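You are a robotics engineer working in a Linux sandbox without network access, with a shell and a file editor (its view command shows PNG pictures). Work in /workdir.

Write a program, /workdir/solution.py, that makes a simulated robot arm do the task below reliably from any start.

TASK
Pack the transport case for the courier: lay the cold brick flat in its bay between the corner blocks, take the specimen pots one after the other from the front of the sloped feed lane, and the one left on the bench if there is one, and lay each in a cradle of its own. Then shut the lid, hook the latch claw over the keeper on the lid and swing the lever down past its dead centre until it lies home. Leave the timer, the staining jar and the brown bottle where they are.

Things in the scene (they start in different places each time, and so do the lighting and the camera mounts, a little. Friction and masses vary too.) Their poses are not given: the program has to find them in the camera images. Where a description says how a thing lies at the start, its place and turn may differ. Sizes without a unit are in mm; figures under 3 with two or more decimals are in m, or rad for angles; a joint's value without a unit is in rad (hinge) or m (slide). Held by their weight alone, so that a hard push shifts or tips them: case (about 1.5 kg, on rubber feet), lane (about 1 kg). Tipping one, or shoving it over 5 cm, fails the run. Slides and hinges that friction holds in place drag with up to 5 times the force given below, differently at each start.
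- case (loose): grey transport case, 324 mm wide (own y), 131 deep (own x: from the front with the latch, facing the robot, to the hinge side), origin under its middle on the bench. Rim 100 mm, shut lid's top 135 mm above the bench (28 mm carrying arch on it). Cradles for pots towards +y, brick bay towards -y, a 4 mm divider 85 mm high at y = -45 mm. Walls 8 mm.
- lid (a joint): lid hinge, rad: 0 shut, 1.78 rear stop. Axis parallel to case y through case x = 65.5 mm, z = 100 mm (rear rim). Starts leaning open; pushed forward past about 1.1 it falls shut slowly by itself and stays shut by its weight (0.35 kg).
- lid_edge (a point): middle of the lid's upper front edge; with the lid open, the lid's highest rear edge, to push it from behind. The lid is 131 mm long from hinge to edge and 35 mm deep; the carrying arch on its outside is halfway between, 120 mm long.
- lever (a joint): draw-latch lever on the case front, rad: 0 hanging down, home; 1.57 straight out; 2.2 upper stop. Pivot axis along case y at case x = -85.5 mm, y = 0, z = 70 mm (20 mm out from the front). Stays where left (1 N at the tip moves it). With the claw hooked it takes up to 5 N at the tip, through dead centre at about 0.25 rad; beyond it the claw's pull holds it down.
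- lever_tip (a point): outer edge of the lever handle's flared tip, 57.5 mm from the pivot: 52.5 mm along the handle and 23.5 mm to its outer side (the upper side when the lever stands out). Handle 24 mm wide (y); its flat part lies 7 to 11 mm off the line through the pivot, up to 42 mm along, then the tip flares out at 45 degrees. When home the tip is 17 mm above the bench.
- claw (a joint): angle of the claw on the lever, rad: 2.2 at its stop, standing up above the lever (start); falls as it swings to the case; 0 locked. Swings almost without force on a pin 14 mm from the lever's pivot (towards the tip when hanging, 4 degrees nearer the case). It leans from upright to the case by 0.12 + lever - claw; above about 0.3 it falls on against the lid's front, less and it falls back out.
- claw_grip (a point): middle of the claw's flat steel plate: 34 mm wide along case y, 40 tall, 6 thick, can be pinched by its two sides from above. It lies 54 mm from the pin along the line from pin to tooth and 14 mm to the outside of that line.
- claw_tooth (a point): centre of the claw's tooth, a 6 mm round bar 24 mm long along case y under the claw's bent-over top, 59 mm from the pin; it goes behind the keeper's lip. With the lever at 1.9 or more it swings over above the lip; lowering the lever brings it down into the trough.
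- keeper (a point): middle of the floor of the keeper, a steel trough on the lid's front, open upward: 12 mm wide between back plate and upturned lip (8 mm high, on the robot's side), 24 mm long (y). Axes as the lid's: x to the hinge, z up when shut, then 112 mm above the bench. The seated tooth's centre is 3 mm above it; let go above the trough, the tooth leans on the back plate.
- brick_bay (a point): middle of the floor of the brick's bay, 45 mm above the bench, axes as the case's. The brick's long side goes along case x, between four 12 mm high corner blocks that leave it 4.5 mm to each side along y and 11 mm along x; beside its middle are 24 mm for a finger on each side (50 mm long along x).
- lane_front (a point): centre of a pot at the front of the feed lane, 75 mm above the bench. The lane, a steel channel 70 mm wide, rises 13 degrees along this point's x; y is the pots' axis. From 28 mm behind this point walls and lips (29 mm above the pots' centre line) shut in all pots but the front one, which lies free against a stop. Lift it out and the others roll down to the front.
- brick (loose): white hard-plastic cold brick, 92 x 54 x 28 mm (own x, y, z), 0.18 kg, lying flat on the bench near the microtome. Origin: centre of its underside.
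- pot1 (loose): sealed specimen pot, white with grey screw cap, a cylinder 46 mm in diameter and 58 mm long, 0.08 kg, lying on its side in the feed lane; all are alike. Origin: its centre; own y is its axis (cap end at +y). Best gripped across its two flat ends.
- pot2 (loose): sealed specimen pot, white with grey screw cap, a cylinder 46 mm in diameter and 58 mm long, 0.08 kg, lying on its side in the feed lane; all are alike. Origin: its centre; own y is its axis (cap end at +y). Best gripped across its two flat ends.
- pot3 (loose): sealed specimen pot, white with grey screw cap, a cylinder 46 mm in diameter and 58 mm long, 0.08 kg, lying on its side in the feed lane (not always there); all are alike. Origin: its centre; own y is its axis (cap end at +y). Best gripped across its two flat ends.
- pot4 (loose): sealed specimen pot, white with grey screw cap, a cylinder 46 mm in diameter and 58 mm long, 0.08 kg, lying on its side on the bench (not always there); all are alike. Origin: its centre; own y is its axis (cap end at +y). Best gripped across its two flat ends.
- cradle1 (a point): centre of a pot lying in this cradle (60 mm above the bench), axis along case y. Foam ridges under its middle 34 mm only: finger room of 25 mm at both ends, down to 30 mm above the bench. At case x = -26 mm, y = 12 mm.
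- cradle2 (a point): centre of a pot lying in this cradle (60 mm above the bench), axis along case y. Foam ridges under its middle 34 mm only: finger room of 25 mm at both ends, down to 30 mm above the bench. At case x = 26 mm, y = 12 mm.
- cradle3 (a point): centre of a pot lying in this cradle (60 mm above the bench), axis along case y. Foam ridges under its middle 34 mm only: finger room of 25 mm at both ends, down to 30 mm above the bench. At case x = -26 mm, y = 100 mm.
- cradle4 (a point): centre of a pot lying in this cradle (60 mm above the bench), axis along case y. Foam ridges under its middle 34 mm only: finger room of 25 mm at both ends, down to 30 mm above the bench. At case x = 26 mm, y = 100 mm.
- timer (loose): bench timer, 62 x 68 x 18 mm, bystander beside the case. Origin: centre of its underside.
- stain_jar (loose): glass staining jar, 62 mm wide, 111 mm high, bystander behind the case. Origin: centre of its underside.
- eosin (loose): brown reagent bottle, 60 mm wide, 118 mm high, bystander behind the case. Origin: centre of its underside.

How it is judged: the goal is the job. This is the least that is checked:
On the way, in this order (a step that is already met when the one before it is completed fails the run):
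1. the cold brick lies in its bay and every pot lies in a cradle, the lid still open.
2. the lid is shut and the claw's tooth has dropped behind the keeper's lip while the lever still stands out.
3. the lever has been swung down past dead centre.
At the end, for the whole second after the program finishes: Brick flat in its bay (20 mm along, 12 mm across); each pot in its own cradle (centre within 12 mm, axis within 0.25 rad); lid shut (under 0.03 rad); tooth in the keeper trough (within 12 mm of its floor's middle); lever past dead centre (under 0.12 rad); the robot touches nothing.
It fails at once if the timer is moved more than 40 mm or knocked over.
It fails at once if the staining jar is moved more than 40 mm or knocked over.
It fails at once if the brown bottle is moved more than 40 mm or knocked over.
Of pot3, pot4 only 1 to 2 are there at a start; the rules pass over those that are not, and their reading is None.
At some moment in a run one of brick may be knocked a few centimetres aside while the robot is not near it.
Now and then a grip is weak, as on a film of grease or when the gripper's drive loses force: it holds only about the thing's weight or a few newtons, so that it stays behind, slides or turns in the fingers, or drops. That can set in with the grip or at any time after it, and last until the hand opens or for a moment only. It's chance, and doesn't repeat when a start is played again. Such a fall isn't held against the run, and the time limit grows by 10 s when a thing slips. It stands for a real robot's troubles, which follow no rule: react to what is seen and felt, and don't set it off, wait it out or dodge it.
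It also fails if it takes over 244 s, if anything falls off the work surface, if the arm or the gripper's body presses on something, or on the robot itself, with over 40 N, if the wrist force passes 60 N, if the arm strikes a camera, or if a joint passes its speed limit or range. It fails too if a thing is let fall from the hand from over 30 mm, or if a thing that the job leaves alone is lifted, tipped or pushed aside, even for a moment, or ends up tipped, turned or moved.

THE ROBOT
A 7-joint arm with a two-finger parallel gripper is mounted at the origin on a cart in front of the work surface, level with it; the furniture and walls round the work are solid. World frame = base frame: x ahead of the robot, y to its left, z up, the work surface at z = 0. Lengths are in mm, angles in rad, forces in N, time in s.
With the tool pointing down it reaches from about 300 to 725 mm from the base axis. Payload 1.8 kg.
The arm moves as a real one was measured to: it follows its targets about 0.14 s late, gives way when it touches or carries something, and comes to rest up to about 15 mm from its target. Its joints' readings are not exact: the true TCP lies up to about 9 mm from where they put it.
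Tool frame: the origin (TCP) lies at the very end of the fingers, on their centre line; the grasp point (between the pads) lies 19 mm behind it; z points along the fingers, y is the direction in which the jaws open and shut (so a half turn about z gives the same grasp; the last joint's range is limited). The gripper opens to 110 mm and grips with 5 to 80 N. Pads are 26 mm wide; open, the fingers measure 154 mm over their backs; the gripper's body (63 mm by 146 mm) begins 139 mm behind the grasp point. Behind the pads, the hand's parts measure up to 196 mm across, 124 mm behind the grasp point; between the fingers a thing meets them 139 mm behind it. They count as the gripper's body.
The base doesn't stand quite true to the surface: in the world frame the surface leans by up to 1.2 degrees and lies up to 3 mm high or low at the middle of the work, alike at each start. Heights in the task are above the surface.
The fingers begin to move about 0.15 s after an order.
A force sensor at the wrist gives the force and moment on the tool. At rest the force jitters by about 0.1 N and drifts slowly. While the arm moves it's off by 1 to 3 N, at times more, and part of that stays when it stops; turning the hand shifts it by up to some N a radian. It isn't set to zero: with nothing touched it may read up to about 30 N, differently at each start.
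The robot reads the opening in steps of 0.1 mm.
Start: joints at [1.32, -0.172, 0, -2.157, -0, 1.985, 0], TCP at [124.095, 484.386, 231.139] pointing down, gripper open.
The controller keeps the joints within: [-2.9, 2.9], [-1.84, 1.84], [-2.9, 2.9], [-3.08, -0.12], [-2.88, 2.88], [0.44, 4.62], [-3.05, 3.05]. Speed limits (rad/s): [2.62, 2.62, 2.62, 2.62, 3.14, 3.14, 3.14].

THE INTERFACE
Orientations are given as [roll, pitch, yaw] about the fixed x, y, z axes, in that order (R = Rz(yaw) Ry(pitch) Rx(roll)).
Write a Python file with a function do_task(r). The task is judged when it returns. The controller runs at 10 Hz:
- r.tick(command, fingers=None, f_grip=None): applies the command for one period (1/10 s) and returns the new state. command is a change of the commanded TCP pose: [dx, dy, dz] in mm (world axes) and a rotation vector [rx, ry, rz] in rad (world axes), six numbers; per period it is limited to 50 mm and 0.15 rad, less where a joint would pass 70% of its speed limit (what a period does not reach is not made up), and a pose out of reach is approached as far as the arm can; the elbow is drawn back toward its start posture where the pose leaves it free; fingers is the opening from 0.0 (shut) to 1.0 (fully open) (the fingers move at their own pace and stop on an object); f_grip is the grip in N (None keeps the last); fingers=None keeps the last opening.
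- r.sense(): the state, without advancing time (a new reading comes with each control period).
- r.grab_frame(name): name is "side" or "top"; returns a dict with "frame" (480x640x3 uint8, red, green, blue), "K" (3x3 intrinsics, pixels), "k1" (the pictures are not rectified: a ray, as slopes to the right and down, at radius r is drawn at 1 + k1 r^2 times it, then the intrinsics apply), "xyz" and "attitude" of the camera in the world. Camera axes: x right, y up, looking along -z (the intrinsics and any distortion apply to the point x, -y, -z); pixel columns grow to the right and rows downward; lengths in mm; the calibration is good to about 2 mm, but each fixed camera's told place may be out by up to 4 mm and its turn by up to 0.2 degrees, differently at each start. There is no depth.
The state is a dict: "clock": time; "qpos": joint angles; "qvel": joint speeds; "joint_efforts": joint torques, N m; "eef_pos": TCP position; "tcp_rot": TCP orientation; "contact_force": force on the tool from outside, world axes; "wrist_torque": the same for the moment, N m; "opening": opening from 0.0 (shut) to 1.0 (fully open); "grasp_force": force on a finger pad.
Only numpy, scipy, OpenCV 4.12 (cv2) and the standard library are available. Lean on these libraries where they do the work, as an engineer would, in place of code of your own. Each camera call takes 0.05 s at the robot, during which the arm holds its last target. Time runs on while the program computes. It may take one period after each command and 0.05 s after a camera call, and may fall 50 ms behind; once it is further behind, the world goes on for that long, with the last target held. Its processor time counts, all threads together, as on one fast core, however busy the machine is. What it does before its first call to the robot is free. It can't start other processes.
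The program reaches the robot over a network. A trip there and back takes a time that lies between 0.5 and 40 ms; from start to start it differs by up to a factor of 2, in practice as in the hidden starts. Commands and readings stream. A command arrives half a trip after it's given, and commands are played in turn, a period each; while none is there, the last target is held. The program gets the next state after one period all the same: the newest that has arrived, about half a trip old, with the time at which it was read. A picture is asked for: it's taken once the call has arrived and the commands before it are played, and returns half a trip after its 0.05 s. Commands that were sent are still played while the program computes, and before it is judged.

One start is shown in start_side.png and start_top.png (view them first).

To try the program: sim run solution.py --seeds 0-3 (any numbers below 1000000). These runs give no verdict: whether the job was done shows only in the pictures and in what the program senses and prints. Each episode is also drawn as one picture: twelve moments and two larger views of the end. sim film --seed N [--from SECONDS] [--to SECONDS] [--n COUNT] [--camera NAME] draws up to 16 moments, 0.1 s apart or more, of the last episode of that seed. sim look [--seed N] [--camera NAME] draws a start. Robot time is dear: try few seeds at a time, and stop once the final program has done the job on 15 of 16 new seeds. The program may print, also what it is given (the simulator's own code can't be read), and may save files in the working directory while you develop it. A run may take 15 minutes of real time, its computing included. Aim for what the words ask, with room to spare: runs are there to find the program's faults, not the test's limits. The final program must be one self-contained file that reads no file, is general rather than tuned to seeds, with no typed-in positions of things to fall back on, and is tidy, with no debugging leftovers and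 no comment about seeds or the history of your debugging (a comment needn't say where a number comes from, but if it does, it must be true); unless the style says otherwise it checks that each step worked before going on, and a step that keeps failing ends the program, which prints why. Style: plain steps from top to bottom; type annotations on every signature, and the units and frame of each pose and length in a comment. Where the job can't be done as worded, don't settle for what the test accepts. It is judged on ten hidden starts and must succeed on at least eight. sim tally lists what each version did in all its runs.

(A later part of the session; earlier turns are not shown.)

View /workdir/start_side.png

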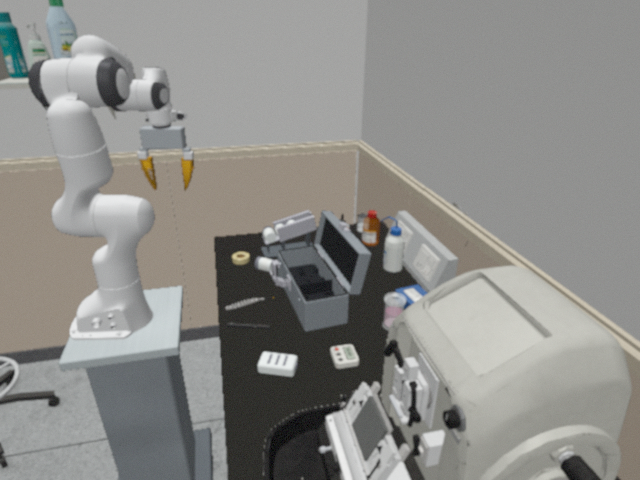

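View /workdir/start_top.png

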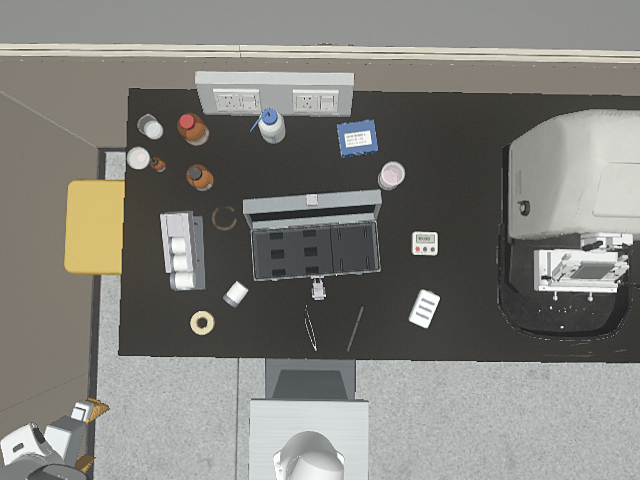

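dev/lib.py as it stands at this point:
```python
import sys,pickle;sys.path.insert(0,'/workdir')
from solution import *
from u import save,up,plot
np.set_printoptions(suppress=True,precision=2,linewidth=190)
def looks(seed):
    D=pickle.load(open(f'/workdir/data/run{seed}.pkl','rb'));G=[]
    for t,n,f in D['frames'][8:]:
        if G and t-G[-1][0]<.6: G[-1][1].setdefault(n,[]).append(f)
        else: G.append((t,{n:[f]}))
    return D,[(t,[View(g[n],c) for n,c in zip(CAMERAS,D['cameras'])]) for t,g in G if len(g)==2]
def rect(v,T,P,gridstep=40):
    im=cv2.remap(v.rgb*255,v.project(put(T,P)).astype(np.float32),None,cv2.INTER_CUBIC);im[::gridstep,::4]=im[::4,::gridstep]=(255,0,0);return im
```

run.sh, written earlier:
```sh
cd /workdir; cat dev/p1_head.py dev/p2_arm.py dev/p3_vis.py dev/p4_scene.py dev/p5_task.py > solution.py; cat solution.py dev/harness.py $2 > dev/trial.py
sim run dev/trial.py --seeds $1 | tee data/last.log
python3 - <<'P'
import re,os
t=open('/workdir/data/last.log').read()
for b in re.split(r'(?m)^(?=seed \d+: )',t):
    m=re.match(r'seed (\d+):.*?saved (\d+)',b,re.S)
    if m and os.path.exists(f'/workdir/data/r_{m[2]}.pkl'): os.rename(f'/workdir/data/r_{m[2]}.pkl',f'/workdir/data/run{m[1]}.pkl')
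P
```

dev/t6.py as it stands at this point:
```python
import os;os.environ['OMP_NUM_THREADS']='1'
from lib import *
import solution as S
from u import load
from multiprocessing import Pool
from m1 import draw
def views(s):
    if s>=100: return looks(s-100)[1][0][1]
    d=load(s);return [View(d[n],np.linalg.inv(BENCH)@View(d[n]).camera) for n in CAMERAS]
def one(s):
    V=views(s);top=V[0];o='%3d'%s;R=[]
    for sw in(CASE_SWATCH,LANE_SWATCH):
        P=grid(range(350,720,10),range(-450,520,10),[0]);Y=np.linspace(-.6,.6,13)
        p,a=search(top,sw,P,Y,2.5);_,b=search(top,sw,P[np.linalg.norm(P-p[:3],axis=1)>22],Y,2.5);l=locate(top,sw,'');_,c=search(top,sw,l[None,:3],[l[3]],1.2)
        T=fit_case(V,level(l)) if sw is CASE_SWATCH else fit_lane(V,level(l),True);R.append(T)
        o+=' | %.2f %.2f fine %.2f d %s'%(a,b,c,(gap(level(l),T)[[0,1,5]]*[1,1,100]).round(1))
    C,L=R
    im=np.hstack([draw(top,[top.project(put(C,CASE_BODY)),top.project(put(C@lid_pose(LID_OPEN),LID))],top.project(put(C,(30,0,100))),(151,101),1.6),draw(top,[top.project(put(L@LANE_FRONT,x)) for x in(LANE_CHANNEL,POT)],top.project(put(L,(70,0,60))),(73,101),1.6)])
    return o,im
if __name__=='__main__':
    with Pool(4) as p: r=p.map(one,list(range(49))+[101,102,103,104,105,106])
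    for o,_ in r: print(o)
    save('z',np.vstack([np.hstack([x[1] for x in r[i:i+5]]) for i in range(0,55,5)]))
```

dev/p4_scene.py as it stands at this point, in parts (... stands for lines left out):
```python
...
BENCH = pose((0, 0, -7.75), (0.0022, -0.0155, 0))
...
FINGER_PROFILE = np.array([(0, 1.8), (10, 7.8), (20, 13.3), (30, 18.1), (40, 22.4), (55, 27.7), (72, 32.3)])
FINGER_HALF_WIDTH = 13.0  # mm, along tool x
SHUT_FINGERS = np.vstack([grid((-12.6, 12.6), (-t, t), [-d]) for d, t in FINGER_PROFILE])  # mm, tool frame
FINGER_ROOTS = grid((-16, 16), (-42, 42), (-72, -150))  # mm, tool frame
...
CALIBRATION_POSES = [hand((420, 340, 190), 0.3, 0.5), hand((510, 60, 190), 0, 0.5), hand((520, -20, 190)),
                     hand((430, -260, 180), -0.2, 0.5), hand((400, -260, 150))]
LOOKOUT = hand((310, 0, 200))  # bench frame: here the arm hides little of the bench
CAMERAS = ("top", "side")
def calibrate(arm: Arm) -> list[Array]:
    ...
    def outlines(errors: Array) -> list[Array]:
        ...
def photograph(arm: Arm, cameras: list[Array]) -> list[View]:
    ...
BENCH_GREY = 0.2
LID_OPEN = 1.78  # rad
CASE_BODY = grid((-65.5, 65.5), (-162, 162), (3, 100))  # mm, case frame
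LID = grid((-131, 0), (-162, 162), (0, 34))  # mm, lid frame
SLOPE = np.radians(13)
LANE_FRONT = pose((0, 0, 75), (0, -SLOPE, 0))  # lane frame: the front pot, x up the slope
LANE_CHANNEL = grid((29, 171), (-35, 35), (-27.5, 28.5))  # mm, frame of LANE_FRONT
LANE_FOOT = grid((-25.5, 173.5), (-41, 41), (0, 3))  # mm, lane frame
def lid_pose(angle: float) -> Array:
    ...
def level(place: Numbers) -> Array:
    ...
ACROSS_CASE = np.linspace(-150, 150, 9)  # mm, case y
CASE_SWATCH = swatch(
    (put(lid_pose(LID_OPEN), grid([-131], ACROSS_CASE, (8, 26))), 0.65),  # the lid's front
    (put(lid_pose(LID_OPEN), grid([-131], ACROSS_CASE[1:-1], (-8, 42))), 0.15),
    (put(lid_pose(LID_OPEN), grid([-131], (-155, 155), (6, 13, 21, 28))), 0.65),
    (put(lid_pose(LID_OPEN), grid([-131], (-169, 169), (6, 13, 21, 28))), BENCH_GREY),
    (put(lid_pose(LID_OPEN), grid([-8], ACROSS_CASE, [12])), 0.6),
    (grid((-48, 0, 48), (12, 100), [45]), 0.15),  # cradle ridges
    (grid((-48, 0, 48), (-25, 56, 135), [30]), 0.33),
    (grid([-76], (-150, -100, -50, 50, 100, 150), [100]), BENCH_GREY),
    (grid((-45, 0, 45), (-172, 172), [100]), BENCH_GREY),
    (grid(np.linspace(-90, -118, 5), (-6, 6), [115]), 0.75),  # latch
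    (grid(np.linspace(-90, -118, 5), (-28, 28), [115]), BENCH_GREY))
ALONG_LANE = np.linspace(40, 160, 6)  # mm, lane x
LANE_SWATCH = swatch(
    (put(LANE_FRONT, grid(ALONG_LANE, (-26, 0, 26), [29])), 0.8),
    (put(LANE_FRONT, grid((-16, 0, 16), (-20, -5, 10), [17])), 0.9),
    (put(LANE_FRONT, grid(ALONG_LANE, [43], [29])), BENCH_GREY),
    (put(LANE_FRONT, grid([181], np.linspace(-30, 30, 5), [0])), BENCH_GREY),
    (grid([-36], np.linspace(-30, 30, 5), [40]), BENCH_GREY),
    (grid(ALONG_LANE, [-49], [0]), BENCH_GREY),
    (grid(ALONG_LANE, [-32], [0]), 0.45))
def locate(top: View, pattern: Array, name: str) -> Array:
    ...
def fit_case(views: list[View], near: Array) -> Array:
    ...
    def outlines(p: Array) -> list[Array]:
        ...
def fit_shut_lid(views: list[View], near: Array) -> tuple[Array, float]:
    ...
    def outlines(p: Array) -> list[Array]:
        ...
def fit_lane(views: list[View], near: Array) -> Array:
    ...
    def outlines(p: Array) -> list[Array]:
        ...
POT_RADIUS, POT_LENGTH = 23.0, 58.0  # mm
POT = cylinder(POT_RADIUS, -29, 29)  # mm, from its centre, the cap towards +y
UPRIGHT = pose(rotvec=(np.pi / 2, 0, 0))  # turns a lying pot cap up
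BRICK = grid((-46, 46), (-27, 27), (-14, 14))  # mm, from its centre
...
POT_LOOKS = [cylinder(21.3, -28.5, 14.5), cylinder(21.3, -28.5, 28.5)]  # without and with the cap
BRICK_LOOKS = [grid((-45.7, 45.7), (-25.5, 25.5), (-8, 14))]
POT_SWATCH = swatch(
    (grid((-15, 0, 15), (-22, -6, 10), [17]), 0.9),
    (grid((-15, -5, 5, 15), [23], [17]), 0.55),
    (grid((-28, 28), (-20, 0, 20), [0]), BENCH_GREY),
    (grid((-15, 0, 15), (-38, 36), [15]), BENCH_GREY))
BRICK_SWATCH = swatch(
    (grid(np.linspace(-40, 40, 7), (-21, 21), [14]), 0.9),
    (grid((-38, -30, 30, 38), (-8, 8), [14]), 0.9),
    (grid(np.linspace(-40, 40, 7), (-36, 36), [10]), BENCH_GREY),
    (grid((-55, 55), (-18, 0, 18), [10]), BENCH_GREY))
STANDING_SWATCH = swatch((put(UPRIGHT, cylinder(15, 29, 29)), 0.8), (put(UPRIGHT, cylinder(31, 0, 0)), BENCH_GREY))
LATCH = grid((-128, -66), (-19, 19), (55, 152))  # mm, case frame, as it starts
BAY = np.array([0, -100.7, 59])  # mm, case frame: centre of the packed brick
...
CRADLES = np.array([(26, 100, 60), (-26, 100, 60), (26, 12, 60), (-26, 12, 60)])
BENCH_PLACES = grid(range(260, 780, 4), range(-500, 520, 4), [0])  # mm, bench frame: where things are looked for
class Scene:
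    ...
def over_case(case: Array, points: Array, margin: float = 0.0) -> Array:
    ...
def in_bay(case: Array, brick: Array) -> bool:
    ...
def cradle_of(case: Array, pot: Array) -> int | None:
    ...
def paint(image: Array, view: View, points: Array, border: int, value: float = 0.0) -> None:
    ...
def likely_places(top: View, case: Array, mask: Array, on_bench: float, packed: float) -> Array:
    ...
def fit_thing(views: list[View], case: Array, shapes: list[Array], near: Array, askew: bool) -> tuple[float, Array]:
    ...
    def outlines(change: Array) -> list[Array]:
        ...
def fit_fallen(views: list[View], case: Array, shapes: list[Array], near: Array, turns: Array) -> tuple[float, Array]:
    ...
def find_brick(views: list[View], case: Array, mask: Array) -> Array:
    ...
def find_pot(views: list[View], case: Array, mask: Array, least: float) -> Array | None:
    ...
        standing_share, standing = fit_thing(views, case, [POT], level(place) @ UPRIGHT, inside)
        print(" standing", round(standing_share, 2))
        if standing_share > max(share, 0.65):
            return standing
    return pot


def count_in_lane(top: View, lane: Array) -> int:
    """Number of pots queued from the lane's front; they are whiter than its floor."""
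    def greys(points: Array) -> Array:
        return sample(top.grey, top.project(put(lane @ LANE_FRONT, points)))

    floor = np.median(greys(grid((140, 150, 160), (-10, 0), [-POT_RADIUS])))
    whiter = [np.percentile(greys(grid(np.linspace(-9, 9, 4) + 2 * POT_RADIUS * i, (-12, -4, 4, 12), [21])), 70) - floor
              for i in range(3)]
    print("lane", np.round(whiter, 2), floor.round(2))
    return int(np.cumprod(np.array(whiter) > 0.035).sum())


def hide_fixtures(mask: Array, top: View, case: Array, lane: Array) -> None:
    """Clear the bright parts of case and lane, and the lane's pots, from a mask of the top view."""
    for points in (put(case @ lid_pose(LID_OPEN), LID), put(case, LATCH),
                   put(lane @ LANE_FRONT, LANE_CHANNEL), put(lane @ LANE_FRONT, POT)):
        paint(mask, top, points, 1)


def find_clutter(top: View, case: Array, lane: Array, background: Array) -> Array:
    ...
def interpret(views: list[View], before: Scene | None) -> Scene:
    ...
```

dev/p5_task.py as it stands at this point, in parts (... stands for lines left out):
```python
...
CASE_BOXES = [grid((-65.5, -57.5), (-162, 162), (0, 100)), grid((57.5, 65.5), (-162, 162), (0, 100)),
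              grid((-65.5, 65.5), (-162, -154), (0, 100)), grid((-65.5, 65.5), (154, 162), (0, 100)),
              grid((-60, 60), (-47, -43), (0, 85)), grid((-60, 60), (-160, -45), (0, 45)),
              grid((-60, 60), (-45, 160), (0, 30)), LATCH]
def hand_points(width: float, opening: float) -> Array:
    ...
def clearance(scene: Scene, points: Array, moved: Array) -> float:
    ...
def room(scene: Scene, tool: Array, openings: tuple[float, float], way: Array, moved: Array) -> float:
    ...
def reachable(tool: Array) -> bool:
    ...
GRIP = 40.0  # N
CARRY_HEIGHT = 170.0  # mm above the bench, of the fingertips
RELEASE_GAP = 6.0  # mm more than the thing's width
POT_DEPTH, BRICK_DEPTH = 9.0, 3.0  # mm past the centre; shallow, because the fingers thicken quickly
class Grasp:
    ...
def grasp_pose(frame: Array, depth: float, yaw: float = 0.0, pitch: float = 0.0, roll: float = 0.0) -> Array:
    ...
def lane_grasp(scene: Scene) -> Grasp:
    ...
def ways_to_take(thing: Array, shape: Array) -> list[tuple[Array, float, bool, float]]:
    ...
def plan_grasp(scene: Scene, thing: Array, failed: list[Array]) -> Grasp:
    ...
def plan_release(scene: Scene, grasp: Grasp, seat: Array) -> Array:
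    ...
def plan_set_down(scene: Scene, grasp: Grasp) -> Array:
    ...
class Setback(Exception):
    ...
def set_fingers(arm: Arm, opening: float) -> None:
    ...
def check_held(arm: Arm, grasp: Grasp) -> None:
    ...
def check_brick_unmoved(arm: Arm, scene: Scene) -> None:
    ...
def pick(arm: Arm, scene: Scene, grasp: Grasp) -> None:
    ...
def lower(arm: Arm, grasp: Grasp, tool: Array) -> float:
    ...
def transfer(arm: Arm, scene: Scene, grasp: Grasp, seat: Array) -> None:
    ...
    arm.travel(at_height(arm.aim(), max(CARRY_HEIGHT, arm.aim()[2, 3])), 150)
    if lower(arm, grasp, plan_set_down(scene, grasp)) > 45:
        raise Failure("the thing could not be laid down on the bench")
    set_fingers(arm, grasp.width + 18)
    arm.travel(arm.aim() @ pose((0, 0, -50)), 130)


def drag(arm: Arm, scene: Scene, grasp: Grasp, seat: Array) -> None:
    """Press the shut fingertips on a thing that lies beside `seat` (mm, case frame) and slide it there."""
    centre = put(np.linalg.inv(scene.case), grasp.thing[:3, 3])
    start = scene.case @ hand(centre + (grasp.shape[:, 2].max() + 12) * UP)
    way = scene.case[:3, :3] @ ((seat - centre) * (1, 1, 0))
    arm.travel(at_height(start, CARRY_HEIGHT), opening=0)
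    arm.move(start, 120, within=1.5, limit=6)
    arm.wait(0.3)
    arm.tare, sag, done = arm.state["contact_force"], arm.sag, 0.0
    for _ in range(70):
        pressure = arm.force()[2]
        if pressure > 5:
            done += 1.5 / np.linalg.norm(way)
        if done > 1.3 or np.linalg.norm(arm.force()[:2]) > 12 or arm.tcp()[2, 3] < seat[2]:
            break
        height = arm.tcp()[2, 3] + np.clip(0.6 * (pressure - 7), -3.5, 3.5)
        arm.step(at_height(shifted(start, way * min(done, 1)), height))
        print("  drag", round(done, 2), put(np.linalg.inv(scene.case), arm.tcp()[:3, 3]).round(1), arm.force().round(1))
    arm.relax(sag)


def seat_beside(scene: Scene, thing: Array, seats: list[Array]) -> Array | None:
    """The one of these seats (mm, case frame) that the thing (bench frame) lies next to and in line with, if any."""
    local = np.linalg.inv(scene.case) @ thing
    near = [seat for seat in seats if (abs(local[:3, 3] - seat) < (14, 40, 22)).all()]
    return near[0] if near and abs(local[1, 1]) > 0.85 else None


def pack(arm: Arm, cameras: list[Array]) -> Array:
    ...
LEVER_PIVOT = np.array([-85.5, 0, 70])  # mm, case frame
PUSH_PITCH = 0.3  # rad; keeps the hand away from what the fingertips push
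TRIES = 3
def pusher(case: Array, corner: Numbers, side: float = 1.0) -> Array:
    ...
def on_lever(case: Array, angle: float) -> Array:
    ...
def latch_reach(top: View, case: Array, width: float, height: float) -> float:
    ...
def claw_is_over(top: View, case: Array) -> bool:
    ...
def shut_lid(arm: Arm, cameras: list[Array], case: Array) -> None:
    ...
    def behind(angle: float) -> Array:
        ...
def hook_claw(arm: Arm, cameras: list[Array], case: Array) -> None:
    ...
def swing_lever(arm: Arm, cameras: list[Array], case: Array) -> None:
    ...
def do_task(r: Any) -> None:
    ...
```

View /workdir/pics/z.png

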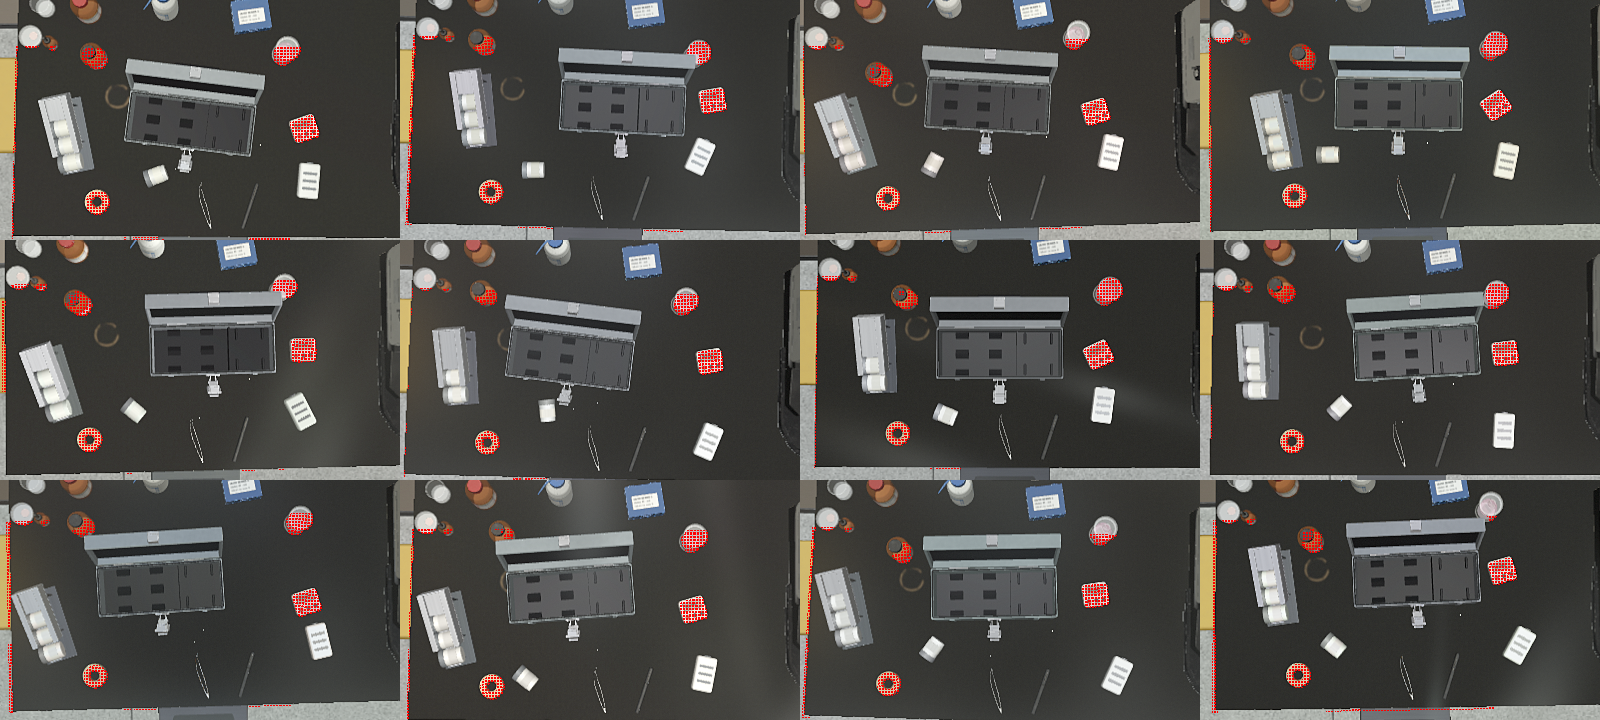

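```bash
cd /workdir; cat > dev/inject2.py <<'E'
_pr=plan_release;_N={'b':0,'p':0}
def plan_release(scene,grasp,seat):
    if grasp.shape is BRICK and _N['b']==0:
        _N['b']=1;print('#### misplace brick');return scene.case@hand((0,-117,103))
    if grasp.shape is POT:
        _N['p']+=1
        if _N['p'] in(1,3): print('#### misplace pot');return scene.case@hand((seat[0],121 if seat[1]>50 else -11,103))
    return _pr(scene,grasp,seat)
def shut_lid(*a): raise Failure('PACKED (test ends)')
E
bash dev/run.sh 7-7 dev/inject2.py > /dev/null; grep -v '^    lane' data/last.log
```

```bash
cd /workdir/dev; cat > t10.py <<'E'
import os;os.environ['OMP_NUM_THREADS']='1'
from lib import *
from t6 import views
import io,contextlib
from multiprocessing import Pool
def met(top,lane):
    g=lambda P:sample(top.grey,top.project(put(lane@LANE_FRONT,P)))
    fl=np.median(g(grid((140,150,160),(-10,0),[-23])))
    with contextlib.redirect_stdout(io.StringIO()): n=count_in_lane(top,lane)
    return [(i<n,np.ptp(np.median(g(grid(np.linspace(-10,26,13)+46*i,(0,4,8),[-23])).reshape(13,3),axis=1)),np.mean(abs(g(grid(np.linspace(-10,26,13)+46*i,(0,4,8),[-23]))-fl))) for i in range(3)]
def one(s):
    V=views(s);lane=fit_lane(V,level(locate(V[0],LANE_SWATCH,'')))
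    if s<100: return met(V[0],lane)
    return sum([met(W[0],lane) for t,W in looks(s-100)[1][:6]],[])
with Pool(4) as p: r=np.array(sum(p.map(one,list(range(50))+[102,103,104,105]),[]),float)
for k in(1,2): print(np.sort(r[r[:,0]==1,k])[:12].round(3)*100,np.sort(r[r[:,0]==0,k])[-12:]*100)
E
python3 t10.py
```

```text
seed 7: ran (115.55 s, 3.01 s of it while the program computed)
  peaks (forces smoothed over 0.04 s; joint_speed as a share of its limit): {'wrist_N': 8.46, 'joint_speed': 0.46}
  printed:
    brick 0.98 0.78 [-162.2 -285.2   13.5]
    grasp 9.0 10.5 54 72 [-0. -0. -1.]
    #### misplace brick
    unmoved 0.0
    gripped 21.9 51.5 40.0 [-0.6  0.4  0.6]
    lowered 27.5 [ 0.5 -0.5 -0.1] [-0.2 -0.4  0.2]
    brick 0.97 0.96 [  -0.9 -105.5   58.8]
    #### misplace pot
    gripped 36.8 55.7 40.0 [-0.2 -0.   1.2]
    lowered 42.6 [ 0.7  0.  -0.2] [0.2 0.6 0.2]
    brick 0.97 0.96 [  -1.  -105.5   58.8]
    pot 0.93 0.68 [ 26.8 117.   60. ]
     fallen 0.97 [[-0.01, 0.97, -0.25], [26.71, 120.29, 59.38]]
    grasp -9.5 1.6 46.0 53.0 [ 0.39 -0.02 -0.92]
      drag 0.0 [ 27.4 119.8  94. ] [-0.2 -0.3  0.6]
      drag 0.0 [ 28.  119.9  93.6] [-0.2  0.1  0.5]
      drag 0.0 [ 27.5 119.8  93. ] [-0.1  0.2  0.1]
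      drag 0.0 [ 27.5 119.8  92.4] [ 0.4 -0.4  0.3]
      drag 0.0 [ 27.3 119.7  91.5] [-0.  -0.   0.3]
      drag 0.0 [ 27.1 119.5  90.7] [ 0.3 -0.1  0.4]
      drag 0.0 [ 27.2 119.5  90. ] [-0.1 -0.4  0.2]
      drag 0.0 [ 27.3 119.5  89. ] [-0.1 -0.4  0.7]
      drag 0.0 [ 27.3 119.6  87.9] [-0.  -0.1  0.6]
      drag 0.0 [ 27.4 119.6  86.6] [-0.5  0.1  0.6]
      drag 0.0 [ 27.3 119.6  85.2] [-0.4 -0.1  0.8]
      drag 0.0 [ 27.1 119.5  83.7] [-0.2  0.6  0.6]
      drag 0.0 [ 27.  119.4  82.4] [-0.   0.4  1.7]
      drag 0.0 [ 27.3 119.4  82.3] [-0.7 -0.   2.4]
      drag 0.0 [ 27.3 119.5  82.3] [-0.6 -0.2  2.4]
      drag 0.0 [ 27.3 119.5  82.3] [-0.6 -0.3  2.2]
      drag 0.0 [ 27.3 119.5  82.3] [-0.4 -0.2  2.4]
      drag 0.0 [ 27.2 119.5  82.2] [-0.6 -0.4  2.5]
      drag 0.0 [ 27.2 119.5  82.2] [-0.4 -0.3  2.7]
      drag 0.0 [ 27.2 119.5  82.1] [-0.4 -0.2  2.8]
      drag 0.0 [ 27.2 119.5  82. ] [-0.4 -0.4  2.9]
      drag 0.0 [ 27.1 119.5  82. ] [-0.4 -0.3  3. ]
      drag 0.0 [ 27.1 119.5  81.9] [-0.3 -0.5  3.3]
      drag 0.0 [ 27.1 119.5  81.9] [-0.1 -0.3  3.5]
      drag 0.0 [ 27.1 119.5  81.9] [-0.3 -0.1  3.5]
      drag 0.0 [ 27.  119.5  81.8] [-0.1 -0.6  3.9]
      drag 0.0 [ 27.  119.6  81.8] [-0.2 -0.7  3.8]
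      drag 0.0 [ 27.  119.6  81.8] [-0.2 -0.7  3.8]
      drag 0.0 [ 27.1 119.6  81.6] [-0.5 -0.5  4.4]
      drag 0.0 [ 27.1 119.6  81.6] [-0.4 -0.6  4.4]
      drag 0.0 [ 27.1 119.6  81.6] [-0.3 -0.7  4.4]
      drag 0.0 [ 27.  119.6  81.6] [-0.4 -0.7  4.4]
      drag 0.0 [ 27.  119.6  81.6] [-0.5 -0.8  4.4]
      drag 0.0 [ 27.  119.6  81.5] [-0.3 -0.8  4.6]
      drag 0.0 [ 27.  119.6  81.5] [-0.3 -0.6  4.5]
      drag 0.0 [ 27.  119.7  81.5] [-0.3 -0.9  4.8]
      drag 0.0 [ 27.  119.7  81.4] [-0.2 -0.6  4.8]
      drag 0.0 [ 27.  119.7  81.4] [-0.3 -0.7  5. ]
      drag 0.07 [ 27.  119.7  81.4] [-0.6 -0.6  5. ]
      drag 0.07 [ 27.1 119.4  81.2] [-0.6 -0.3  5.8]
      drag 0.15 [ 27.1 119.4  81.2] [-0.5  0.1  5.9]
      drag 0.22 [ 27.1 119.   81. ] [-0.8  0.3  6.5]
      drag 0.3 [ 27.3 118.6  80.8] [-1.1  0.2  6.9]
      drag 0.37 [ 27.4 117.9  80.8] [-1.5  0.5  7.4]
      drag 0.44 [ 27.6 116.4  80.7] [-1.3  0.8  7.8]
      drag 0.52 [ 27.5 114.1  80.8] [-1.   0.6  7.4]
      drag 0.59 [ 27.4 111.1  80.7] [-0.3 -0.5  7.1]
      drag 0.66 [ 27.4 109.1  80.4] [-1.   0.6  7.5]
      drag 0.74 [ 27.3 109.1  80.5] [-0.6  0.5  6.4]
      drag 0.81 [ 27.2 108.6  80.5] [-0.7  1.2  6.6]
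      drag 0.89 [ 27.2 107.8  80.4] [-0.9  2.1  7.3]
      drag 0.96 [ 27.1 107.5  80.6] [-0.   2.2  6.5]
      drag 1.03 [ 27.1 107.2  80.6] [-0.2  3.   6.6]
      drag 1.11 [ 27.1 106.9  80.5] [-0.1  3.1  6.9]
      drag 1.18 [ 27.1 106.7  80.6] [-0.1  3.5  6.6]
      drag 1.26 [ 27.1 106.2  80.7] [-0.2  3.2  6.7]
    brick 0.97 0.96 [  -0.9 -105.6   58.8]
    pot 0.94 0.98 [ 26.5 114.8  59.9]
     fallen 0.99 [[-0.01, 0.99, 0.13], [26.62, 115.63, 60.18]]
    grasp -9.4 1.6 46.0 53.0 [ 0.39 -0.02 -0.92]
      drag 0.0 [ 27.4 115.   94.8] [-0.2  0.1  0. ]
      drag 0.0 [ 28.  115.1  94.3] [0.2 0.  0.1]
      drag 0.0 [ 27.5 115.   93.8] [0.1 0.4 0.6]
      drag 0.0 [ 27.5 115.   93.1] [0.5 0.2 0.1]
      drag 0.0 [ 27.2 114.9  92.2] [-0.2 -0.4  0. ]
      drag 0.0 [ 27.  114.8  91.4] [ 0.   0.1 -0.1]
      drag 0.0 [ 27.1 114.7  90.7] [-0.1  0.2  0.1]
      drag 0.0 [ 27.2 114.7  89.7] [ 0.2 -0.1  0.3]
      drag 0.0 [ 27.3 114.7  88.5] [0.2 0.  0.5]
      drag 0.0 [ 27.4 114.8  87.3] [0.3 0.  0.5]
      drag 0.0 [ 27.3 114.8  85.9] [0.2 0.3 0.1]
      drag 0.0 [ 27.  114.7  84.4] [ 0.1  0.2 -0. ]
      drag 0.0 [ 26.7 114.6  82.8] [-0.1  0.   0.7]
      drag 0.0 [ 26.8 114.8  81.7] [-0.1  0.2  2.2]
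      drag 0.0 [ 26.9 115.2  81.6] [-0.5  0.1  2.3]
      drag 0.0 [ 26.8 115.3  81.5] [-0.2 -0.1  2.1]
      drag 0.0 [ 26.8 115.2  81.5] [-0.5  0.1  2.5]
      drag 0.0 [ 26.9 115.1  81.5] [-0.5  0.1  2.5]
      drag 0.0 [ 26.8 115.2  81.5] [-0.5 -0.2  2.4]
      drag 0.0 [ 26.8 115.2  81.5] [-0.5  0.1  2.7]
      drag 0.0 [ 26.8 115.2  81.4] [-0.4  0.2  2.9]
      drag 0.0 [ 26.8 115.2  81.4] [-0.1  0.2  3. ]
      drag 0.0 [ 26.8 115.3  81.4] [-0.5  0.3  3.1]
      drag 0.0 [ 26.8 115.4  81.3] [-0.3  0.   3.1]
      drag 0.0 [ 26.8 115.4  81.3] [-0.5  0.2  3.2]
      drag 0.0 [ 26.8 115.4  81.2] [-0.5  0.1  3.5]
      drag 0.0 [ 26.8 115.4  81.2] [-0.5  0.2  3.8]
      drag 0.0 [ 26.8 115.5  81.1] [-0.4  0.2  3.6]
      drag 0.0 [ 26.8 115.5  81.1] [-0.5  0.2  3.8]
      drag 0.0 [ 26.8 115.5  81. ] [-0.7  0.   4.4]
      drag 0.0 [ 26.8 115.6  81. ] [-0.8  0.2  4.4]
      drag 0.0 [ 26.8 115.6  81. ] [-0.5  0.1  4. ]
      drag 0.0 [ 26.8 115.6  81. ] [-0.6  0.1  4.4]
      drag 0.0 [ 26.8 115.7  80.9] [-0.8  0.3  4.5]
      drag 0.0 [ 26.8 115.6  80.9] [-0.5  0.3  4.9]
      drag 0.0 [ 26.8 115.7  80.9] [-0.7  0.1  4.7]
      drag 0.0 [ 26.8 115.7  80.9] [-0.5  0.1  4.7]
      drag 0.0 [ 26.8 115.7  80.8] [-0.5  0.   5.2]
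      drag 0.1 [ 26.8 115.6  80.8] [-0.3  0.1  4.9]
      drag 0.1 [ 26.9 115.1  80.7] [-0.6  0.1  5.8]
      drag 0.19 [ 27.  114.7  80.6] [-1.2  0.7  6.1]
      drag 0.29 [ 26.9 114.3  80.5] [-1.1  1.1  6.7]
      drag 0.38 [ 27.  114.   80.4] [-1.4  1.7  6.6]
      drag 0.48 [ 27.2 113.8  80.4] [-2.   2.4  7.1]
      drag 0.58 [ 27.2 113.4  80.4] [-1.9  3.   7.3]
      drag 0.67 [ 27.3 112.9  80.6] [-1.6  3.6  6.8]
      drag 0.77 [ 27.7 111.6  80.5] [-1.1  3.1  6.4]
      drag 0.86 [ 28.2 109.7  80.5] [-0.9  3.8  7.2]
      drag 0.96 [ 28.5 107.5  80.6] [-0.1  3.7  6.6]
      drag 1.06 [ 28.6 105.   80.6] [-0.4  3.1  6.4]
      drag 1.15 [ 28.6 103.3  80.7] [-0.1  3.4  6.7]
      drag 1.25 [ 28.5 103.   80.8] [0.4 3.7 6.5]
    brick 0.97 0.95 [  -0.9 -105.5   58.8]
    pot 0.94 0.99 [ 26.6 104.8  59.9]
    gripped 76.3 55.7 40.0 [-0.1  0.   1.1]
    lowered 81.5 [ 0.1 -0.1  0.2] [-0.7 -0.6  0.8]
    brick 0.97 0.96 [  -0.9 -105.5   58.8]
    pot 0.94 0.99 [-25.3  99.2  60. ]
    pot 0.94 0.98 [ 26.6 104.8  60. ]
    #### misplace pot
    gripped 91.3 55.7 40.0 [-0.2  0.   1.1]
    lowered 97.8 [ 0.6  0.5 -0.3] [ 0.3 -0.1  0.8]
    brick 0.97 0.96 [  -0.9 -105.4   58.8]
    pot 0.94 0.99 [-25.3  99.2  60. ]
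    pot 0.94 0.91 [ 26.5 104.8  60. ]
    pot 0.94 0.69 [ 26.7 -13.   60. ]
     fallen 0.71 [[0.03, 1.0, -0.0], [26.72, -12.66, 60.6]]
    grasp -9.6 -1.9 58.0 70.0 [-0. -0. -1.]
      drag 0.0 [ 27.5 -13.4  95.3] [-0.1 -0.   0.2]
      drag 0.0 [ 27.9 -13.2  94.8] [-0.2  0.2  0.1]
      drag 0.0 [ 27.3 -13.2  94.1] [-0.7  0.4  0. ]
      drag 0.0 [ 27.3 -13.2  93.4] [-0.3  0.3  0.6]
      drag 0.0 [ 27.  -13.2  92.5] [-0.6 -0.   0.3]
      drag 0.0 [ 26.8 -13.2  91.9] [-0.   0.3  0.5]
      drag 0.0 [ 26.9 -13.2  91.2] [ 0.1 -0.   0.6]
      drag 0.0 [ 27.  -13.1  90.3] [-0.2  0.2  0.5]
      drag 0.0 [ 27.  -13.   89.2] [ 0.4  0.3 -0.2]
      drag 0.0 [ 27.1 -13.   88. ] [-0.6  0.2  0.7]
      drag 0.0 [ 27.1 -13.   86.7] [ 0.1 -0.   0.4]
      drag 0.0 [ 26.9 -13.   85.2] [0.  0.5 0.2]
      drag 0.0 [ 26.6 -13.   83.7] [0.2 0.2 0.5]
      drag 0.0 [ 26.4 -13.   82.3] [0.  0.1 0.1]
      drag 0.0 [ 26.6 -12.9  80.9] [-0.4 -0.2  1.2]
      drag 0.0 [ 26.8 -12.9  80.4] [-0.7  0.   2.4]
      drag 0.0 [ 26.8 -12.9  80.4] [-0.7 -0.2  2.5]
      drag 0.0 [ 26.8 -12.9  80.4] [-0.6 -0.1  2.7]
      drag 0.0 [ 26.8 -12.9  80.4] [-1.   0.   2.6]
      drag 0.0 [ 26.8 -12.9  80.4] [-0.6 -0.2  2.6]
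      drag 0.0 [ 26.8 -12.9  80.4] [-0.7 -0.1  2.5]
      drag 0.0 [ 26.8 -12.9  80.4] [-0.6 -0.1  2.6]
      drag 0.0 [ 26.8 -12.8  80.2] [-0.6 -0.   3.1]
      drag 0.0 [ 26.8 -12.8  80.2] [-0.9 -0.2  3.2]
      drag 0.0 [ 26.8 -12.8  80.2] [-0.8 -0.3  3.1]
      drag 0.0 [ 26.8 -12.8  80.1] [-0.9 -0.1  3.3]
      drag 0.0 [ 26.8 -12.8  80. ] [-0.9 -0.3  3.9]
      drag 0.0 [ 26.8 -12.8  80. ] [-1.1 -0.4  3.8]
      drag 0.0 [ 26.8 -12.8  80. ] [-0.8 -0.4  3.8]
      drag 0.0 [ 26.8 -12.8  79.9] [-0.9 -0.4  3.7]
      drag 0.0 [ 26.8 -12.8  79.9] [-0.9 -0.5  3.9]
      drag 0.0 [ 26.9 -12.8  79.8] [-0.9 -0.3  4.4]
      drag 0.0 [ 26.9 -12.8  79.8] [-1.2 -0.3  4.2]
      drag 0.0 [ 26.9 -12.8  79.8] [-1.1 -0.4  4.3]
      drag 0.0 [ 26.8 -12.8  79.8] [-1.1 -0.5  4.5]
      drag 0.0 [ 26.8 -12.8  79.8] [-0.9 -0.5  4.3]
      drag 0.0 [ 26.8 -12.8  79.7] [-1.  -0.2  4.5]
      drag 0.0 [ 26.8 -12.8  79.6] [-1.1 -0.6  4.7]
      drag 0.0 [ 26.8 -12.8  79.7] [-1.1 -0.6  4.7]
      drag 0.0 [ 26.8 -12.8  79.6] [-1.1 -0.6  4.8]
      drag 0.0 [ 26.8 -12.7  79.6] [-1.2 -0.6  4.9]
      drag 0.0 [ 26.8 -12.8  79.6] [-1.1 -0.5  4.9]
      drag 0.0 [ 26.8 -12.8  79.6] [-1.2 -0.7  5.1]
      drag 0.06 [ 26.8 -12.7  79.5] [-1.  -0.9  5.4]
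      drag 0.12 [ 26.8 -12.2  79.5] [-1.3 -1.9  5.6]
      drag 0.18 [ 26.8 -11.2  79.5] [-1.8 -1.7  6.7]
      drag 0.24 [26.7 -9.8 79.5] [-1.1 -1.9  7.3]
      drag 0.3 [26.6 -8.1 79.7] [-1.  -1.5  8. ]
      drag 0.36 [26.7 -6.2 79.9] [-1.1 -1.2  7.9]
      drag 0.43 [26.8 -4.5 80.1] [-1.2 -1.5  7.8]
      drag 0.49 [26.8 -3.7 80.2] [-1.4 -2.4  7.9]
      drag 0.55 [26.8 -3.5 80.2] [-1.3 -2.8  7.4]
      drag 0.61 [26.9 -3.1 80.3] [-1.4 -3.6  7.5]
      drag 0.67 [26.9 -2.3 80.4] [-1.2 -3.8  7.2]
      drag 0.73 [27.  -0.7 80.6] [ 0.2 -3.5  6.2]
      drag 0.79 [26.7  2.3 80.7] [-0.  -3.6  5.7]
      drag 0.85 [26.4  5.5 80.6] [-0.3 -3.1  6.4]
      drag 0.91 [26.5  8.  80.7] [-0.9 -3.1  6.5]
      drag 0.97 [26.5  9.8 80.9] [-0.7 -3.2  6. ]
      drag 1.03 [26.4 11.  81. ] [-0.9 -3.2  6.6]
      drag 1.09 [26.5 11.5 81.1] [-0.7 -3.   6.9]
      drag 1.16 [26.4 11.5 81.1] [-0.3 -3.1  6.3]
      drag 1.22 [26.4 11.5 81.1] [-0.5 -2.7  6.5]
      drag 1.28 [26.4 11.5 81. ] [-0.5 -2.7  6.7]
    brick 0.97 0.96 [  -0.9 -105.4   58.8]
    pot 0.94 0.99 [-25.3  99.2  60. ]
    pot 0.94 0.89 [ 26.5 104.8  60. ]
    pot 0.93 0.78 [26.9  8.6 60. ]
    Stopped after 114 s: PACKED (test ends).
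    saved 496363
seed 7 drawn, picture: /workdir/pics/film_63_7.png
1 run
```

```text
[12.6 14.1 14.4 14.7 15.4 15.8 16.1 16.1 16.1 16.9 16.9 17.2] [1.05 1.05 1.07 1.07 1.09 1.1  1.16 1.4  1.43 1.46 1.52 1.65]
[4.8 4.9 4.9 5.  5.5 5.5 6.3 6.5 6.5 6.6 6.6 6.6] [1.15 1.18 1.19 1.2  1.29 1.36 1.37 1.41 1.43 1.9  2.48 2.48]
```

```bash
cd /workdir; python3 - <<'E'
def rep(a,b):
    global s
    assert s.count(a)>=1,a
    s=s.replace(a,b)
s=open('dev/p4_scene.py').read()
a=s.index("def count_in_lane(");b=s.index("def hide_fixtures(")
s=s[:a]+'''def count_in_lane(top: View, lane: Array) -> int:
    """Number of pots queued from the lane's front: the bare floor is evenly grey, a pot is shaded."""
    for count in range(3):
        floor = grid(np.linspace(-10, 26, 13) + 2 * POT_RADIUS * count, (0, 4, 8), [-POT_RADIUS])
        greys = sample(top.grey, top.project(put(lane @ LANE_FRONT, floor))).reshape(13, 3)
        if np.ptp(np.median(greys, axis=1)) < 0.07:
            return count
    return 3


'''+s[b:]
open('dev/p4_scene.py','w').write(s)
s=open('dev/p5_task.py').read()
a=s.index("def drag(");b=s.index("def seat_beside(")
s=s[:a]+'''def drag(arm: Arm, scene: Scene, grasp: Grasp, seat: Array) -> None:
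    """Press the shut fingertips on a thing that lies beside `seat` (mm, case frame) and slide it there."""
    centre = put(np.linalg.inv(scene.case), grasp.thing[:3, 3])
    start = scene.case @ hand(centre + (grasp.shape[:, 2].max() + 10) * UP)
    way = scene.case[:3, :3] @ ((seat - centre) * (1, 1, 0))
    length, way = np.linalg.norm(way) + 4, way / np.linalg.norm(way)  # the first few mm only rock it
    arm.travel(at_height(start, CARRY_HEIGHT), opening=0)
    arm.move(start, 120, within=1.5, limit=6)
    arm.wait(0.3)
    arm.tare, sag, done = arm.state["contact_force"], arm.sag, 0.0
    for _ in range(70):
        pressure, here = arm.force()[2], arm.tcp()[:3, 3]
        if (here - start[:3, 3]) @ way > length - 1.5 or np.linalg.norm(arm.force()[:2]) > 9 or here[2] < seat[2]:
            break
        if pressure > 4:
            done = min(done + 1.5, length)
        arm.step(at_height(shifted(start, way * done), here[2] + np.clip(pressure - 7, -5, 5)))
    print("dragged", put(np.linalg.inv(scene.case), arm.tcp()[:3, 3]).round(1), arm.force().round(1))
    arm.relax(sag)


'''+s[b:]
open('dev/p5_task.py','w').write(s)
E
cat > dev/brief.sh <<'E'
cd /workdir; python3 - <<'P'
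import re
for b in re.split(r'(?m)^(?=seed \d+: )',open('data/last.log').read()):
    L=[l.strip() for l in b.splitlines() if l.strip() and 'drawn' not in l]
    if len(L)<3: continue
    last=max([i for i,l in enumerate(L) if l.startswith('brick ')] or [0])
    print(L[0],L[1].split('): ')[-1])
    for i,l in enumerate(L[3:],3):
        if l.startswith(('brick ','pot ')) and i<last and not L[i+1:i+2][0].startswith(('fallen','standing')): continue
        if l.startswith(('saved','unmoved 0.0')): continue
        print('    ',l)
P
E
for s in 0 21 32 3; do bash dev/run.sh $s-$s > /dev/null; bash dev/brief.sh; done
```

```text
seed 0: ran (136.76 s, 3.49 s of it while the program computed) {'wrist_N': 7.38, 'joint_speed': 0.63}
     grasp 9.0 10.5 54 72 [ 0.  0. -1.]
     gripped 21.5 51.5 40.0 [-0.1 -0.1  1. ]
     lowered 27.1 [ 0.1 -0.2  0.1] [ 0.4 -0.3  0. ]
     gripped 36.9 55.5 40.0 [-0.2  0.1  1.2]
     lowered 42.5 [-0.   0.6 -0. ] [ 0.1 -0.3  0.2]
     gripped 52.5 55.5 40.0 [-0.1  0.1  1.1]
     lowered 57.6 [ 0.1 -0.1  0.2] [-0.6  0.1  1. ]
     gripped 67.4 55.5 40.0 [-0.1  0.1  1. ]
     lowered 73.3 [ 0.2 -0.3  0. ] [ 0.1  0.1 -0.1]
     grasp 2.0 13.5 46.0 64.0 [ 0.  0. -1.]
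     gripped 83.3 41.7 40.0 [-0.7 -0.5  0.5]
     set down 11.2 [[-0.0, -0.0, -1.0], [390.0, -80.0, 15.0]]
     lowered 88.9 [0.  0.6 0.4] [-0.8  0.3  2.1]
     grasp 9.0 14.2 58.0 76.0 [ 0. -0. -1.]
     gripped 99.1 55.5 40.0 [-0.6  0.6  0.5]
     lowered 104.6 [-0.8 -0.1 -0.5] [ 0.4 -0.4  0.2]
     brick 0.98 0.95 [   1.9 -105.    58.8]
     pot 0.95 0.87 [-25.4  98.8  59.9]
     pot 0.95 0.88 [26.6 98.5 59.9]
     pot 0.95 0.81 [26.8 11.7 59.9]
     pot 0.95 0.8 [-25.2  11.7  60. ]
     shut lid [ 1.831  0.277  0.001 -0.028] [0.84 0.92]
     claw -98.0
     lever 133.1 -0.1 [-97.8  -0.7  23.8] [-4.7  2.   1.3]
     shut lid [ 1.854  0.237  0.001 -0.028] [0.85 0.92]
     claw -96.0
     tip -112.0
     Packed, shut and latched after 135 s.
     1 run
seed 21: ran (108.79 s, 2.25 s of it while the program computed) {'wrist_N': 9.01, 'joint_speed': 0.62}
     grasp 9.0 10.9 54 72 [ 0.  0. -1.]
     gripped 22.0 51.5 40.0 [-0.8 -0.   0.7]
     lowered 28.1 [-0.  -0.7  0.2] [-0.2 -0.   1.7]
     gripped 37.9 55.7 40.0 [-0.5 -0.2  0.6]
     lowered 43.1 [-0.1 -0.4  0.2] [-0.5 -0.4  0.3]
     gripped 53.2 55.7 40.0 [-0.5 -0.1  0.6]
     lowered 58.2 [-0.  -0.4  0.4] [-0.7 -0.5  1.6]
     grasp 6.7 8.7 58.0 76.0 [ 0.06 -0.48 -0.88]
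     gripped 68.7 55.7 40.0 [-0.4  0.1  0.8]
     lowered 76.2 [-1.  -0.5 -0.5] [ 0.8 -0.5  2.2]
     brick 0.97 0.93 [  -8.3 -105.    58.8]
     pot 0.94 0.77 [27.5 12.4 60. ]
     pot 0.93 0.97 [-24.9  99.7  60. ]
     pot 0.93 0.8 [27.3 98.9 60. ]
     shut lid [ 1.912  0.067  0.001 -0.025] [0.83 0.9 ]
     claw -97.0
     lever 104.9 -0.1 [-98.3  -0.8  23.6] [-6.6  1.4  6.1]
     shut lid [ 1.891  0.034  0.001 -0.025] [0.83 0.88]
     claw -94.0
     tip -110.0
     Packed, shut and latched after 107 s.
     1 run
seed 32: ran (122.81 s, 2.98 s of it while the program computed) {'wrist_N': 7.59, 'joint_speed': 0.58}
     grasp 9.0 10.8 54 72 [ 0.  0. -1.]
     gripped 21.3 51.5 40.0 [-0.1 -0.1  0.9]
     lowered 27.6 [ 0.1 -0.7  0. ] [-0.4 -0.1 -0.3]
     gripped 37.8 55.8 40.0 [ 0.1 -0.2  1.2]
     lowered 43.6 [ 0.2  0.2 -0.7] [-1.9 -0.8  3.2]
     gripped 53.8 55.7 40.0 [-0.1  0.2  0.9]
     lowered 59.4 [ 0.  -0.2 -2. ] [-2.9 -1.6  4. ]
     gripped 69.4 55.7 40.0 [-0.2  0.2  0.8]
     lowered 75.5 [ 0.2  0.3 -0. ] [-0.2  0.1 -0. ]
     grasp 8.0 11.1 58.0 76.0 [ 0.24 -0.05 -0.97]
     gripped 85.6 55.5 40.0 [-1.3 -0.   0.6]
     lowered 90.3 [-0.4 -0.4 -0.2] [ 0.6 -0.1  0.2]
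     brick 0.97 0.92 [ -3.1 -96.   58.8]
     pot 0.95 0.86 [-25.8 100.   60. ]
     pot 0.95 0.79 [26.6 12.4 60. ]
     pot 0.95 0.86 [26.2 99.2 60. ]
     pot 0.95 0.78 [-25.8  12.   60. ]
     shut lid [ 1.216  0.018  0.002 -0.031] [0.85 0.9 ]
     claw -98.0
     lever 119.0 -0.1 [-98.2  -0.2  22.6] [-7.   1.6 -0.2]
     shut lid [ 1.244  0.012  0.002 -0.031] [0.84 0.92]
     claw -94.0
     tip -110.0
     Packed, shut and latched after 121 s.
     1 run
seed 3: ran (120.37 s, 2.61 s of it while the program computed) {'wrist_N': 6.24, 'joint_speed': 0.66}
     grasp 9.0 10.5 54 72 [-0.  0. -1.]
     gripped 21.1 51.5 40.0 [-0.2 -0.2  0.7]
     lowered 26.8 [ 0.1 -0.5  0.1] [-0.1 -0.3 -0. ]
     gripped 36.2 55.7 40.0 [-0.3  0.2  0.7]
     lowered 41.9 [ 0.   0.9 -0.1] [-0.7 -0.1  1.1]
     gripped 51.4 55.7 40.0 [-0.2  0.2  0.6]
     lowered 56.8 [ 0.1  0.5 -0.1] [-1.6 -0.6  2.2]
     gripped 66.2 55.7 40.0 [-0.3  0.4  0.6]
     lowered 72.2 [ 0.3  0.4 -0.2] [-1.8 -0.3  2.8]
     grasp 8.0 9.0 58.0 76.0 [ 0.23 -0.09 -0.97]
     gripped 82.1 55.7 40.0 [-1.3 -0.2  0.6]
     lowered 87.5 [-0.6 -0.  -0.4] [ 0.6 -0.3  1. ]
     brick 0.96 0.82 [ -10.5 -101.    58.8]
     pot 0.91 0.83 [26.8 98.2 59.9]
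     pot 0.9 0.78 [26.7 11.1 59.9]
     pot 0.9 0.69 [-25.3  98.2  59.9]
     pot 0.9 0.67 [-25.2  11.4  59.9]
     shut lid [ 2.027  0.176 -0.    -0.031] [0.83 0.91]
     claw -98.0
     lever 116.6 -0.1 [-97.7   1.1  24.2] [-4.3  0.7  4.1]
     shut lid [ 2.025  0.214 -0.    -0.031] [0.83 0.91]
     claw -95.0
     tip -110.0
     Packed, shut and latched after 119 s.
     1 run
```

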